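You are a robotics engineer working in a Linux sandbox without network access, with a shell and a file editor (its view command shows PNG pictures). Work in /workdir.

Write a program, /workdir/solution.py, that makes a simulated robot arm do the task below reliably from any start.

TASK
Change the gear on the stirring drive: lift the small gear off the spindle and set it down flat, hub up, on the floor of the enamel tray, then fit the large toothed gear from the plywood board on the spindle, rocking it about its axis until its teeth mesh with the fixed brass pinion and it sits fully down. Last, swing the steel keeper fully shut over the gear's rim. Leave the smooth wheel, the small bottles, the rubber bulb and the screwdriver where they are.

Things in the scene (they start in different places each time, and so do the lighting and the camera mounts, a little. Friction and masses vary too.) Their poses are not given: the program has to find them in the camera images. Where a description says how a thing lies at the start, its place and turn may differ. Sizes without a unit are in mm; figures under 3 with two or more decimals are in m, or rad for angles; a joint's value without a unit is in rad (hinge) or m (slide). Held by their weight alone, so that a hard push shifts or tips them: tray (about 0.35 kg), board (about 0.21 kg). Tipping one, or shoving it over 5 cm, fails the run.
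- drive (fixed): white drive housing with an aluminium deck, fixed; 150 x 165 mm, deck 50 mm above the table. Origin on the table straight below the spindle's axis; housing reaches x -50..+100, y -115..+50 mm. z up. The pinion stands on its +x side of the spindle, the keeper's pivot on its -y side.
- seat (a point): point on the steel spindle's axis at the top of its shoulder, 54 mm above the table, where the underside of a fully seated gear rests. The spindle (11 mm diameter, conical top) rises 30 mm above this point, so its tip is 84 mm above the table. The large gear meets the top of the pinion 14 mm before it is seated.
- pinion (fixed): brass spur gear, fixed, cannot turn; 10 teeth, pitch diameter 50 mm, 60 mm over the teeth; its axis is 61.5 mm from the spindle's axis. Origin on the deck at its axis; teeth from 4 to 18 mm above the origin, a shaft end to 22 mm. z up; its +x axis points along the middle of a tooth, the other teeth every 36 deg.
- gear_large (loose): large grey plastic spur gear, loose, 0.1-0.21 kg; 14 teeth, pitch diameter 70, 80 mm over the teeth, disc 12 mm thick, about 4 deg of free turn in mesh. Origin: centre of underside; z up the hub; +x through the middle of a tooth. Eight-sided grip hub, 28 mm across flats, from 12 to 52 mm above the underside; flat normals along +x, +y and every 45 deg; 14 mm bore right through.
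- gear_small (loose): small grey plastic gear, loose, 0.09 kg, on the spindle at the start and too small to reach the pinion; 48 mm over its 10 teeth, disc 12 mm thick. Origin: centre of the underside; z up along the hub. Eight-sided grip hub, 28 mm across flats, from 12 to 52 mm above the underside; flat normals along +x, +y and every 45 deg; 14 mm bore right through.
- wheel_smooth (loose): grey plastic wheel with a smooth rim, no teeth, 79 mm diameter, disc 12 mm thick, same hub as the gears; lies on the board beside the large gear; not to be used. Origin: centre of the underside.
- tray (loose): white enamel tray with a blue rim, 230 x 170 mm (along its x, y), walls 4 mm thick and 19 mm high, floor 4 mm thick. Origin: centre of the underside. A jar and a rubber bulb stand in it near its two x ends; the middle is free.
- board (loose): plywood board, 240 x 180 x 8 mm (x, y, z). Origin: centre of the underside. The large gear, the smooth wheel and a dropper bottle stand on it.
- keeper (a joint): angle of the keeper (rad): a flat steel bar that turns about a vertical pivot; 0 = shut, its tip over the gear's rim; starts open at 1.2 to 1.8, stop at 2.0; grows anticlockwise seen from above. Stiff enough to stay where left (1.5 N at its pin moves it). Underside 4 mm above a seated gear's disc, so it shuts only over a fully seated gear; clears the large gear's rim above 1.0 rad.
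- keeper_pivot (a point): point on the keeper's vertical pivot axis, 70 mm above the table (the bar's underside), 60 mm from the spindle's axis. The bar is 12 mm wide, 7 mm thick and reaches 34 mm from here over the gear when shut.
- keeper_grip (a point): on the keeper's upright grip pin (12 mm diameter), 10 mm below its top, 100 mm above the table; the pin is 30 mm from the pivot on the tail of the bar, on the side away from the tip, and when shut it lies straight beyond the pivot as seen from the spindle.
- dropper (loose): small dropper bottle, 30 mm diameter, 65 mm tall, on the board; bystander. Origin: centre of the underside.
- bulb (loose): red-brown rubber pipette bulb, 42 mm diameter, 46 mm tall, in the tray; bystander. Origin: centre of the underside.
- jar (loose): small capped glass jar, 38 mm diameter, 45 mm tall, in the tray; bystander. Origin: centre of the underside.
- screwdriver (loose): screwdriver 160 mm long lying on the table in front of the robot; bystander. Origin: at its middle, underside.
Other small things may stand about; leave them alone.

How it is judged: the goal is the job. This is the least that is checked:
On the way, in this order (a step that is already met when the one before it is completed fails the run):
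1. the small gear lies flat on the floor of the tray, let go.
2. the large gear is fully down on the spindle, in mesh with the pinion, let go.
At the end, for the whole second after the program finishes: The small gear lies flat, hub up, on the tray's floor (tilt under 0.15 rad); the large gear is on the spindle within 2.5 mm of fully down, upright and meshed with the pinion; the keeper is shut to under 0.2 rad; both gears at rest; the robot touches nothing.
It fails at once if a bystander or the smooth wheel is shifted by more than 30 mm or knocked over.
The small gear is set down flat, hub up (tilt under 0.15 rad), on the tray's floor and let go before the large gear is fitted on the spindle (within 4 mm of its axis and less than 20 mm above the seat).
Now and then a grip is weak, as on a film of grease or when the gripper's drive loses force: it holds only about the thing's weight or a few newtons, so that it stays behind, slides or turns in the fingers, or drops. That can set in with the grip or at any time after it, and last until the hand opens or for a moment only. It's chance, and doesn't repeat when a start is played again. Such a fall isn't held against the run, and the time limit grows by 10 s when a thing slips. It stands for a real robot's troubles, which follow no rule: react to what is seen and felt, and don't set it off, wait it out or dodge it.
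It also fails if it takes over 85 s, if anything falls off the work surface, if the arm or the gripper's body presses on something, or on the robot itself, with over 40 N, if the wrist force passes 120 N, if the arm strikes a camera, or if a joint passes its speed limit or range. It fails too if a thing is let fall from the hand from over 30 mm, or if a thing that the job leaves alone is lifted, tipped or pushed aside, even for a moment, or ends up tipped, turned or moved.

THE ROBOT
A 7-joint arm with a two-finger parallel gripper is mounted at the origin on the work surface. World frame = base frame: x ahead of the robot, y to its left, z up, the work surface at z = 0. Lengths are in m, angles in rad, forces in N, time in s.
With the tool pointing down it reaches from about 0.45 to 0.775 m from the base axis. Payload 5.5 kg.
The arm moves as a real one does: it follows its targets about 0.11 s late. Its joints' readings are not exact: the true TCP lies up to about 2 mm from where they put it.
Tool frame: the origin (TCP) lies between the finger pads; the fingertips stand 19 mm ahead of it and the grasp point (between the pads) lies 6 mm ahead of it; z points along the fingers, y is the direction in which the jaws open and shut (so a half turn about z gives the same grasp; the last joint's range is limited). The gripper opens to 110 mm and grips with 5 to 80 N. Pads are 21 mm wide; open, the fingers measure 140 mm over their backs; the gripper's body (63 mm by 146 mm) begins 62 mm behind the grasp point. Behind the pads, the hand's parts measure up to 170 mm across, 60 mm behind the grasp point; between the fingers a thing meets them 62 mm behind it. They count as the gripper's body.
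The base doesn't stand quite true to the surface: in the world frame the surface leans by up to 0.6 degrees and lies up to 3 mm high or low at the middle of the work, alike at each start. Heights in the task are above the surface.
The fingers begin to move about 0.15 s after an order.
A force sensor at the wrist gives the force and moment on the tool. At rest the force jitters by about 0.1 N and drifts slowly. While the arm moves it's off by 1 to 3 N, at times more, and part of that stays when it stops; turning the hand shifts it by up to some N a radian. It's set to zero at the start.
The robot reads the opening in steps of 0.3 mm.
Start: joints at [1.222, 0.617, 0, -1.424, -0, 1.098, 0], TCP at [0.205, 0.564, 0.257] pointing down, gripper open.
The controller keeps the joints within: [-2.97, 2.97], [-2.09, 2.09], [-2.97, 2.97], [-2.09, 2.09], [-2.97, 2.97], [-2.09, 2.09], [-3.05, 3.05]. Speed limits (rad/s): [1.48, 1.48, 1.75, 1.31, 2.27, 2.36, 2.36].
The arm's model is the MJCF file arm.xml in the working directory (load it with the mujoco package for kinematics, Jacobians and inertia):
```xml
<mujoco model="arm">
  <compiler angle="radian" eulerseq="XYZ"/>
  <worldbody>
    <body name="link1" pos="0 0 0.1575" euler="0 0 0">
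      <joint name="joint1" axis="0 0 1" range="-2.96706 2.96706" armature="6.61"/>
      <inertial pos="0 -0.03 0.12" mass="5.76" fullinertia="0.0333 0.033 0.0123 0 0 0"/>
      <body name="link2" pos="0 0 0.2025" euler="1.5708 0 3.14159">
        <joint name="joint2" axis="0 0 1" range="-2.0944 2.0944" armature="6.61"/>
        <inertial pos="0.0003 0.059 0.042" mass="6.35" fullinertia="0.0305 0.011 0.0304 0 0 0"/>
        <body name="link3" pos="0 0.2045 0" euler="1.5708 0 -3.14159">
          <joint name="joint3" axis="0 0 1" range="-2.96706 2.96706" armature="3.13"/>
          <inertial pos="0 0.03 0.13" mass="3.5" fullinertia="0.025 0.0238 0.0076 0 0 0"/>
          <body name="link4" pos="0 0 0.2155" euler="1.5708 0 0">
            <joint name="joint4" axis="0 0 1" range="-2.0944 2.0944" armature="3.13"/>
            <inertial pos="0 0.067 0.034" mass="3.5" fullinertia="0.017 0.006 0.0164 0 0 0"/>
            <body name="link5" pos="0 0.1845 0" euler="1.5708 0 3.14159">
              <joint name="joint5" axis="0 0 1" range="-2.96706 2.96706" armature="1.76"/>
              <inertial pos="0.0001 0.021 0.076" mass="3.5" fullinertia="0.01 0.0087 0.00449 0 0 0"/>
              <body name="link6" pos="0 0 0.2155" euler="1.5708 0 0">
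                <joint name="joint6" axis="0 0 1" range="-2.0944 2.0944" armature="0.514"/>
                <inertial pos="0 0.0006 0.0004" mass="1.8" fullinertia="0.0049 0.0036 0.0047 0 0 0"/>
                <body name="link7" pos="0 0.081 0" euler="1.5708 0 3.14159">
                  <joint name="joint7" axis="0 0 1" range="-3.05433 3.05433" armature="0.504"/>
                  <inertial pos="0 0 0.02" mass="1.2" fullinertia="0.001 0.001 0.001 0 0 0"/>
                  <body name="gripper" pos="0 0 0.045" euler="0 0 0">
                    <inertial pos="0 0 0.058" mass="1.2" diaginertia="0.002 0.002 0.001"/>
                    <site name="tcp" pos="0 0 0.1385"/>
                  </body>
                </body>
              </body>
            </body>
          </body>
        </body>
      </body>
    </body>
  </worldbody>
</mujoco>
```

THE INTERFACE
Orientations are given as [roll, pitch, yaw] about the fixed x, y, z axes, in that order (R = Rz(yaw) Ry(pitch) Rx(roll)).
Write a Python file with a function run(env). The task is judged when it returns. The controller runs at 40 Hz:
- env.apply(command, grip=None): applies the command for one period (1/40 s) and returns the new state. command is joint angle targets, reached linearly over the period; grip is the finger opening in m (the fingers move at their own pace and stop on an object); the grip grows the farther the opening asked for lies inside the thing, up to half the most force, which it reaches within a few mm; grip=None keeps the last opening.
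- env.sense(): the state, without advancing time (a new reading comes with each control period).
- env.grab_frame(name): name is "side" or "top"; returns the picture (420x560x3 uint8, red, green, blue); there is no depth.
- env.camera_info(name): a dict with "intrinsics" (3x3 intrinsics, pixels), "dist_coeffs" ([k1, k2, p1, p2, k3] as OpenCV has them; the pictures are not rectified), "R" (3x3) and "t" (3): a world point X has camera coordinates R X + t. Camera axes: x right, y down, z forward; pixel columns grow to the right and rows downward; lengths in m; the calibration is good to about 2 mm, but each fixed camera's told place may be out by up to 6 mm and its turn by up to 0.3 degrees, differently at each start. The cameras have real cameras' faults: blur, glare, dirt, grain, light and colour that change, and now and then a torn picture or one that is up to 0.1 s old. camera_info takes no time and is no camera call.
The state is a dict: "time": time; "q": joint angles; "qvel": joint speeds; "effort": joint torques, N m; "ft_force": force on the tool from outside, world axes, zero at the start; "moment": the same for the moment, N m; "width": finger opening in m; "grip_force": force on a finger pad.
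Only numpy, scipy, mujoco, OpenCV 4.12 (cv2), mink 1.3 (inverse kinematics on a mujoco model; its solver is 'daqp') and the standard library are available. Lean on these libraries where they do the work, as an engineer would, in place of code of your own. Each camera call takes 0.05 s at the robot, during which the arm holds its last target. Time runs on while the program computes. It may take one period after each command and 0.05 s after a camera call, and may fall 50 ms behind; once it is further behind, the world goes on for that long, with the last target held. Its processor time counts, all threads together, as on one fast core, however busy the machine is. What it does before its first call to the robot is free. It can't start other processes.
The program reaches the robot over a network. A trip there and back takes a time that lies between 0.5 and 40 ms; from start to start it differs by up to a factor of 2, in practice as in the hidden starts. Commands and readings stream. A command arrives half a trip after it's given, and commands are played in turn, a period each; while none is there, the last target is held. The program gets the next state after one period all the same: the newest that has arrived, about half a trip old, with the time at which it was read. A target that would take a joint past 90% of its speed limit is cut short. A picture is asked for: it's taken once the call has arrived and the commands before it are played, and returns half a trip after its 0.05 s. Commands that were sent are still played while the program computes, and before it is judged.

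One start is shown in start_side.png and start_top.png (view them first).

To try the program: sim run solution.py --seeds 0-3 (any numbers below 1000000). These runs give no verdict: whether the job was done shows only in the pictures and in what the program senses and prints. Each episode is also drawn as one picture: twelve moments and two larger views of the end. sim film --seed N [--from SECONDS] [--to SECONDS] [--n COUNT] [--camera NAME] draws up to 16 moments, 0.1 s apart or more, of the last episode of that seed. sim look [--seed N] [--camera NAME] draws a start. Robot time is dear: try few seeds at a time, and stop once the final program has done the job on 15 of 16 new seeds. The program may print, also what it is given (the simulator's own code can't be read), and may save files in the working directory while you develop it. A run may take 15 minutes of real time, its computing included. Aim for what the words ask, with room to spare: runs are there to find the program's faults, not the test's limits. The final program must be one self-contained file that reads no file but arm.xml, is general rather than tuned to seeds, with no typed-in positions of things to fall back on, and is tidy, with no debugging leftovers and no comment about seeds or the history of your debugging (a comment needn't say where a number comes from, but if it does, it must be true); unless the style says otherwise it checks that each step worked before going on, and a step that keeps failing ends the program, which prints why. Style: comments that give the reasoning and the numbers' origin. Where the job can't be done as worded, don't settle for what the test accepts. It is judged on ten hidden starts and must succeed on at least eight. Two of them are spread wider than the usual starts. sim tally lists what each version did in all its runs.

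View /workdir/start_side.png

View /workdir/start_top.png

```bash
cd /workdir; ls -la; sim --help; nproc; python -c "import cv2, mujoco, scipy; print(cv2.__version__, mujoco.__version__, scipy.__version__)"; pip list 2>/dev/null
```

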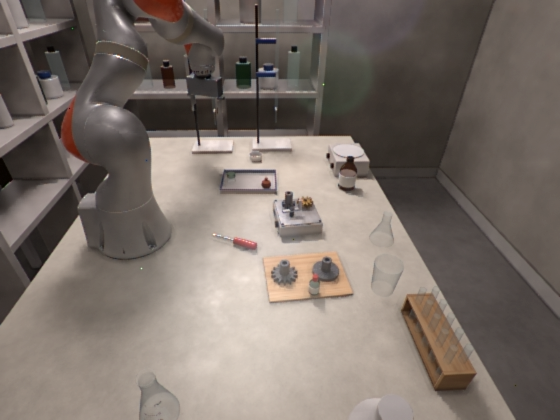

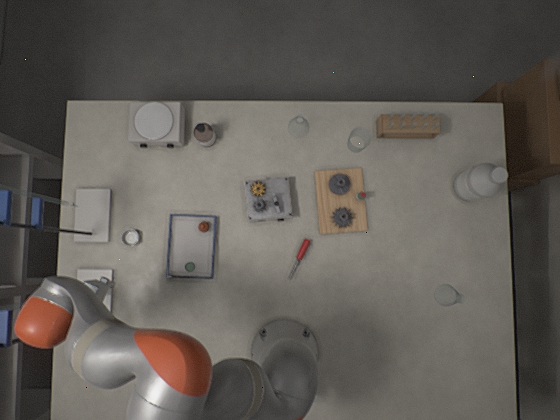

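```text
total 596
drwxr-xr-x  3 agent agent   4096 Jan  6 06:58 .
drwxr-xr-x 23 root  root    4096 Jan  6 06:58 ..
-rw-r--r--  1 agent agent   2241 Jan  1  1970 arm.xml
drwxr-xr-x  2 agent agent   4096 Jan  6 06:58 pics
-rw-r--r--  1 agent agent 262285 Jan  1  1970 start_side.png
-rw-r--r--  1 agent agent 323864 Jan  1  1970 start_top.png
usage: sim [-h] {run,look,film,tally} ...

positional arguments:
  {run,look,film,tally}

options:
  -h, --help            show this help message and exit
4
4.12.0 3.10.0 1.16.1
```

```bash
cd /workdir; sim run --help; sim look --help; sim film --help; sim tally --help; ls pics; which gcc g++; python -c "import matplotlib" ; python -c "import PIL"
cat > crop.py <<'E'
import cv2,sys
a=cv2.imread('start_top.png')[150:290,150:390]; b=cv2.imread('start_side.png')[160:310,200:370]
cv2.imwrite('/tmp/a.png',cv2.resize(a,None,fx=6,fy=6,interpolation=cv2.INTER_CUBIC))
cv2.imwrite('/tmp/b.png',cv2.resize(b,None,fx=7,fy=7,interpolation=cv2.INTER_CUBIC))
E
python crop.py
```

View /tmp/a.png

View /tmp/b.png

```text
usage: sim run [-h] [--seeds SEEDS] [--film] program

positional arguments:
  program

options:
  -h, --help     show this help message and exit
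  --seeds SEEDS
  --film
usage: sim look [-h] [--seed SEED] [--camera CAMERA]

options:
  -h, --help       show this help message and exit
  --seed SEED
  --camera CAMERA
usage: sim film [-h] [--seed SEED] [--from START] [--to STOP] [--n N]
                [--camera CAMERA]

options:
  -h, --help       show this help message and exit
  --seed SEED
  --from START
  --to STOP
  --n N
  --camera CAMERA
usage: sim tally [-h] [program]

positional arguments:
  program

options:
  -h, --help  show this help message and exit
which: no gcc in (/usr/local/sbin:/usr/local/bin:/usr/sbin:/usr/bin:/sbin:/bin)
which: no g++ in (/usr/local/sbin:/usr/local/bin:/usr/sbin:/usr/bin:/sbin:/bin)
Traceback (most recent call last):
  File "<string>", line 1, in <module>
    import matplotlib
ModuleNotFoundError: No module named 'matplotlib'
```

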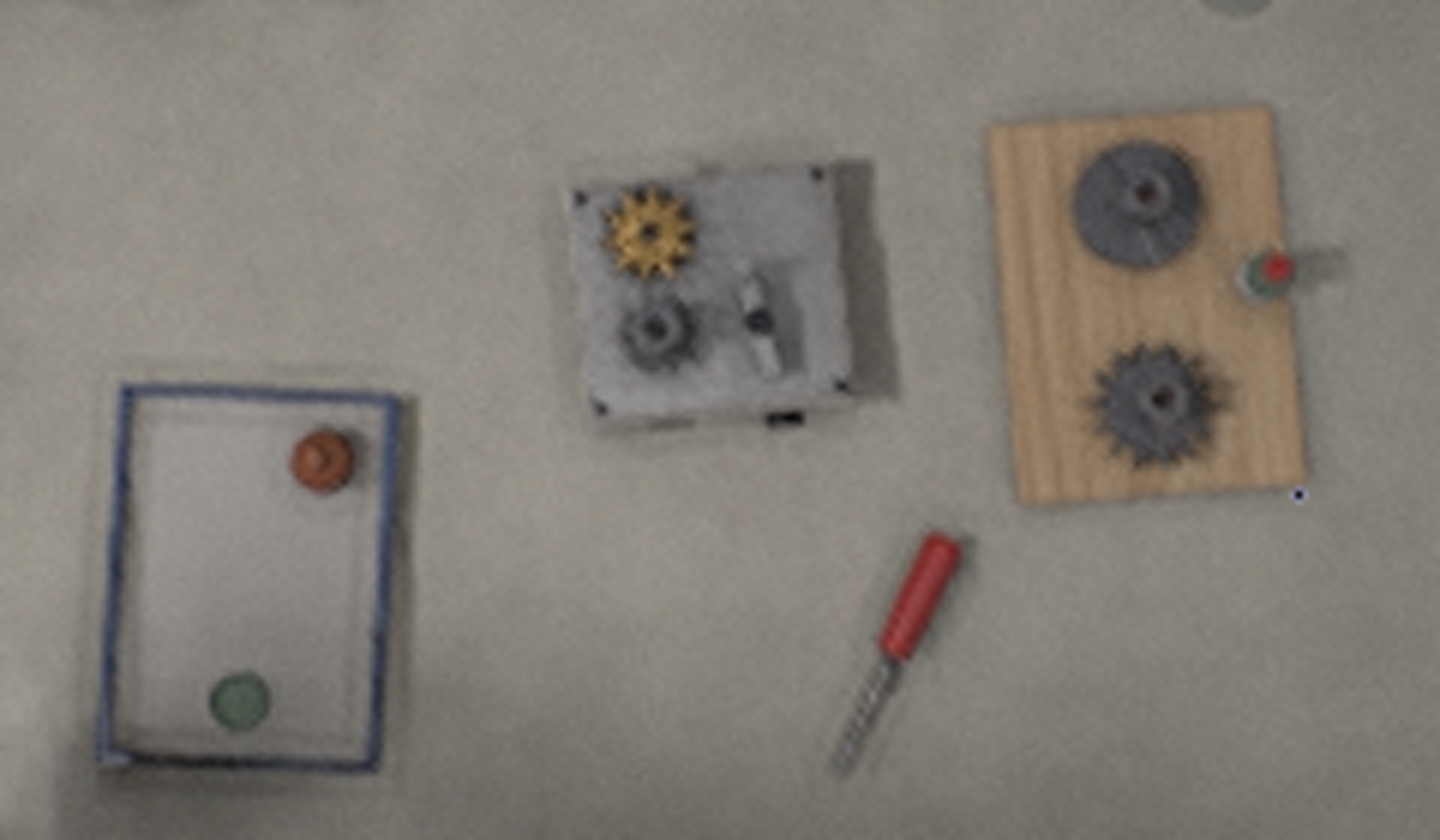

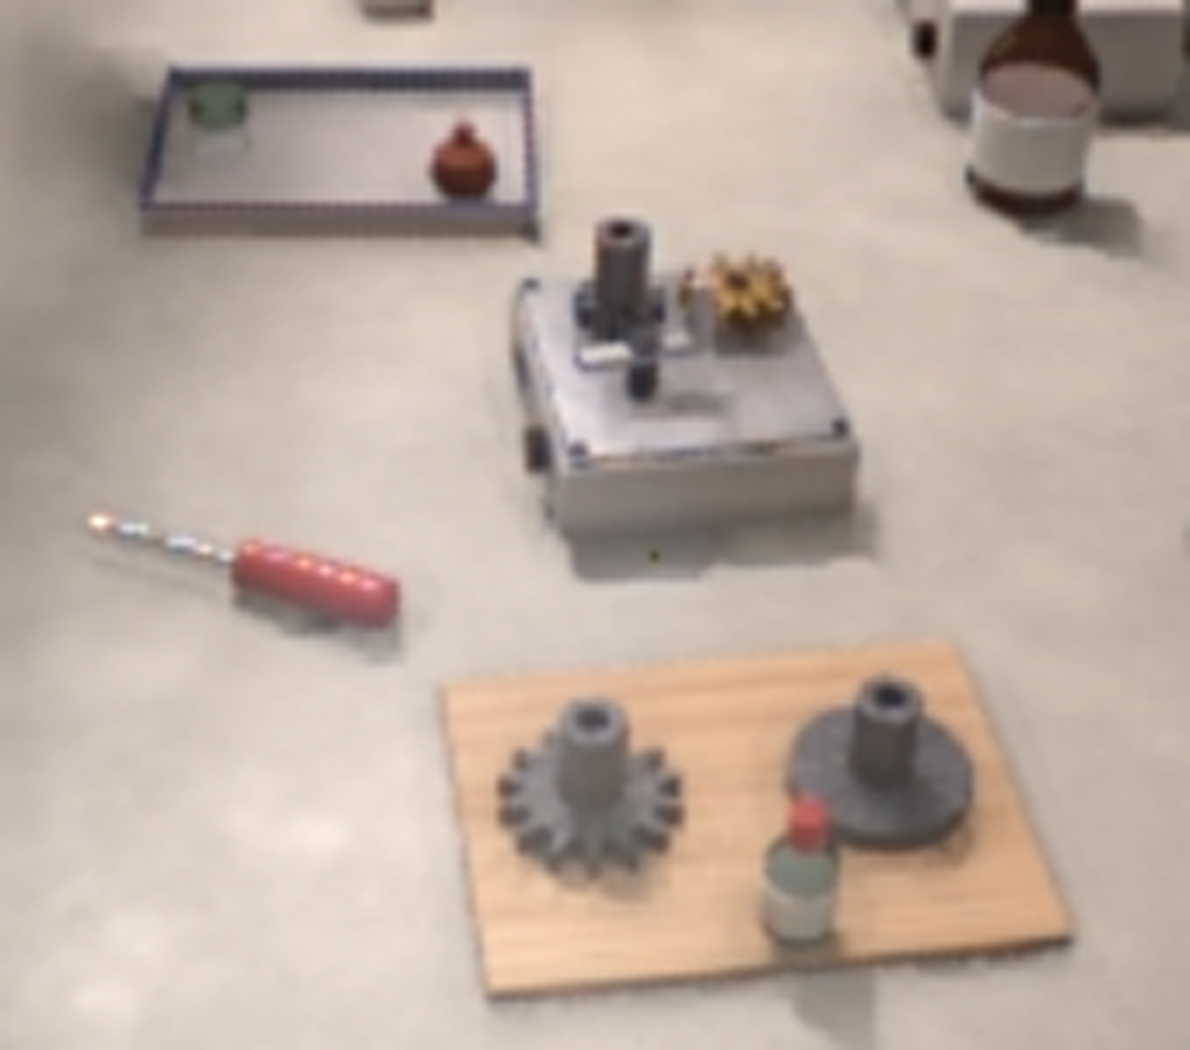

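```bash
cd /workdir; mkdir -p data; cat > cap.py <<'E'
import numpy as np, pickle, os, glob, time
def run(env):
    d={'s':env.sense()}
    for c in ('top','side'):
        d[c+'_info']=env.camera_info(c)
        d[c]=[env.grab_frame(c) for _ in range(5)]
    print(env.sense()['time'], os.getcwd(), d['top_info'], d['side_info'], d['s'])
    pickle.dump(d,open('data/cap_%d.pkl'%(time.time()*1000),'wb'))
E
time sim run cap.py --seeds 0-1; ls data pics
```

```text
seed 0: ran (1.87 s)
  peaks (forces smoothed over 0.04 s; joint_speed as a share of its limit): {'wrist_N': 0.03, 'joint_speed': 0.0}
  printed:
    0.5667 /workdir {'intrinsics': array([[405.22416667,   0.        , 279.68083333],
           [  0.        , 405.04916667, 214.365     ],
           [  0.        ,   0.        ,   1.        ]]), 'dist_coeffs': array([-7.390e-03, -5.318e-02, -5.800e-04,  2.000e-05,  3.621e-02]), 'R': array([[-0.0073091 , -0.99992429,  0.00989867],
           [-0.99362789,  0.00614897, -0.11254249],
           [ 0.11247311, -0.01065818, -0.99359761]]), 't': array([-0.0030649 ,  0.51512891,  1.43938344])} {'intrinsics': array([[339.99875,   0.     , 275.39625],
           [  0.     , 339.955  , 213.56875],
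           [  0.     ,   0.     ,   1.     ]]), 'dist_coeffs': array([-0.04981,  0.05189, -0.00034,  0.00079, -0.01515]), 'R': array([[ 0.99501693, -0.09964392,  0.00352198],
           [-0.05382418, -0.5665375 , -0.82227625],
           [ 0.08393016,  0.81798922, -0.56907765]]), 't': array([-0.50888378,  0.09398932,  1.14760437])} {'time': 0.0, 'q': array([ 1.22198984e+00,  6.17294483e-01,  1.95492684e-05, -1.42439571e+00,
            5.33084879e-10,  1.09827171e+00,  1.93134218e-05]), 'qvel': array([-3.05645786e-03, -1.06437727e-03, -2.48286519e-03,  2.39526591e-05,
            1.41416778e-03,  4.44710349e-03,  3.36220319e-04]), 'effort': array([-1.60197326e-01, -5.99520330e+01, -5.09195563e-01,  2.49052163e+01,
           -6.45009474e-01, -4.21436729e-02,  5.70817906e-02]), 'ft_force': array([0., 0., 0.]), 'moment': array([-0.00269619, -0.001744  , -0.0040555 ]), 'grip_force': 0.0, 'width': 0.110616}
seed 1: ran (1.89 s)
  peaks (forces smoothed over 0.04 s; joint_speed as a share of its limit): {'wrist_N': 0.03, 'joint_speed': 0.0}
  printed:
    0.5917 /workdir {'intrinsics': array([[405.22416667,   0.        , 279.68083333],
           [  0.        , 405.04916667, 214.365     ],
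           [  0.        ,   0.        ,   1.        ]]), 'dist_coeffs': array([-7.390e-03, -5.318e-02, -5.800e-04,  2.000e-05,  3.621e-02]), 'R': array([[-0.02037798, -0.99977553,  0.00579945],
           [-0.99271383,  0.01954434, -0.11890022],
           [ 0.11876019, -0.00818014, -0.99288927]]), 't': array([0.01754807, 0.50837099, 1.45992197])} {'intrinsics': array([[339.99875,   0.     , 275.39625],
           [  0.     , 339.955  , 213.56875],
           [  0.     ,   0.     ,   1.     ]]), 'dist_coeffs': array([-0.04981,  0.05189, -0.00034,  0.00079, -0.01515]), 'R': array([[ 0.99248746, -0.11941102, -0.02663932],
           [-0.09090785, -0.5740405 , -0.81376487],
           [ 0.08188045,  0.81007315, -0.5805834 ]]), 't': array([-0.50136949,  0.11706556,  1.14646033])} {'time': 0.0, 'q': array([ 1.22200221e+00,  6.17305827e-01,  2.28690178e-06, -1.42440803e+00,
            3.49719549e-06,  1.09830445e+00, -5.15280575e-06]), 'qvel': array([-2.61854297e-03,  4.77697566e-05,  3.23058509e-03,  2.61463568e-03,
            1.79007687e-03,  2.17398332e-03,  1.19417541e-03]), 'effort': array([-1.51864611e-01, -5.98900297e+01, -4.79388310e-01,  2.49790243e+01,
           -5.89777710e-01, -1.83300570e-02,  5.61109854e-02]), 'ft_force': array([0., 0., 0.]), 'moment': array([ 0.00400201, -0.0091564 ,  0.00270902]), 'grip_force': 0.0, 'width': 0.110616}
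2 run
data:
cap_1799218739120.pkl
cap_1799218739207.pkl

pics:

real	0m11.377s
user	0m0.030s
sys	0m0.009s
```

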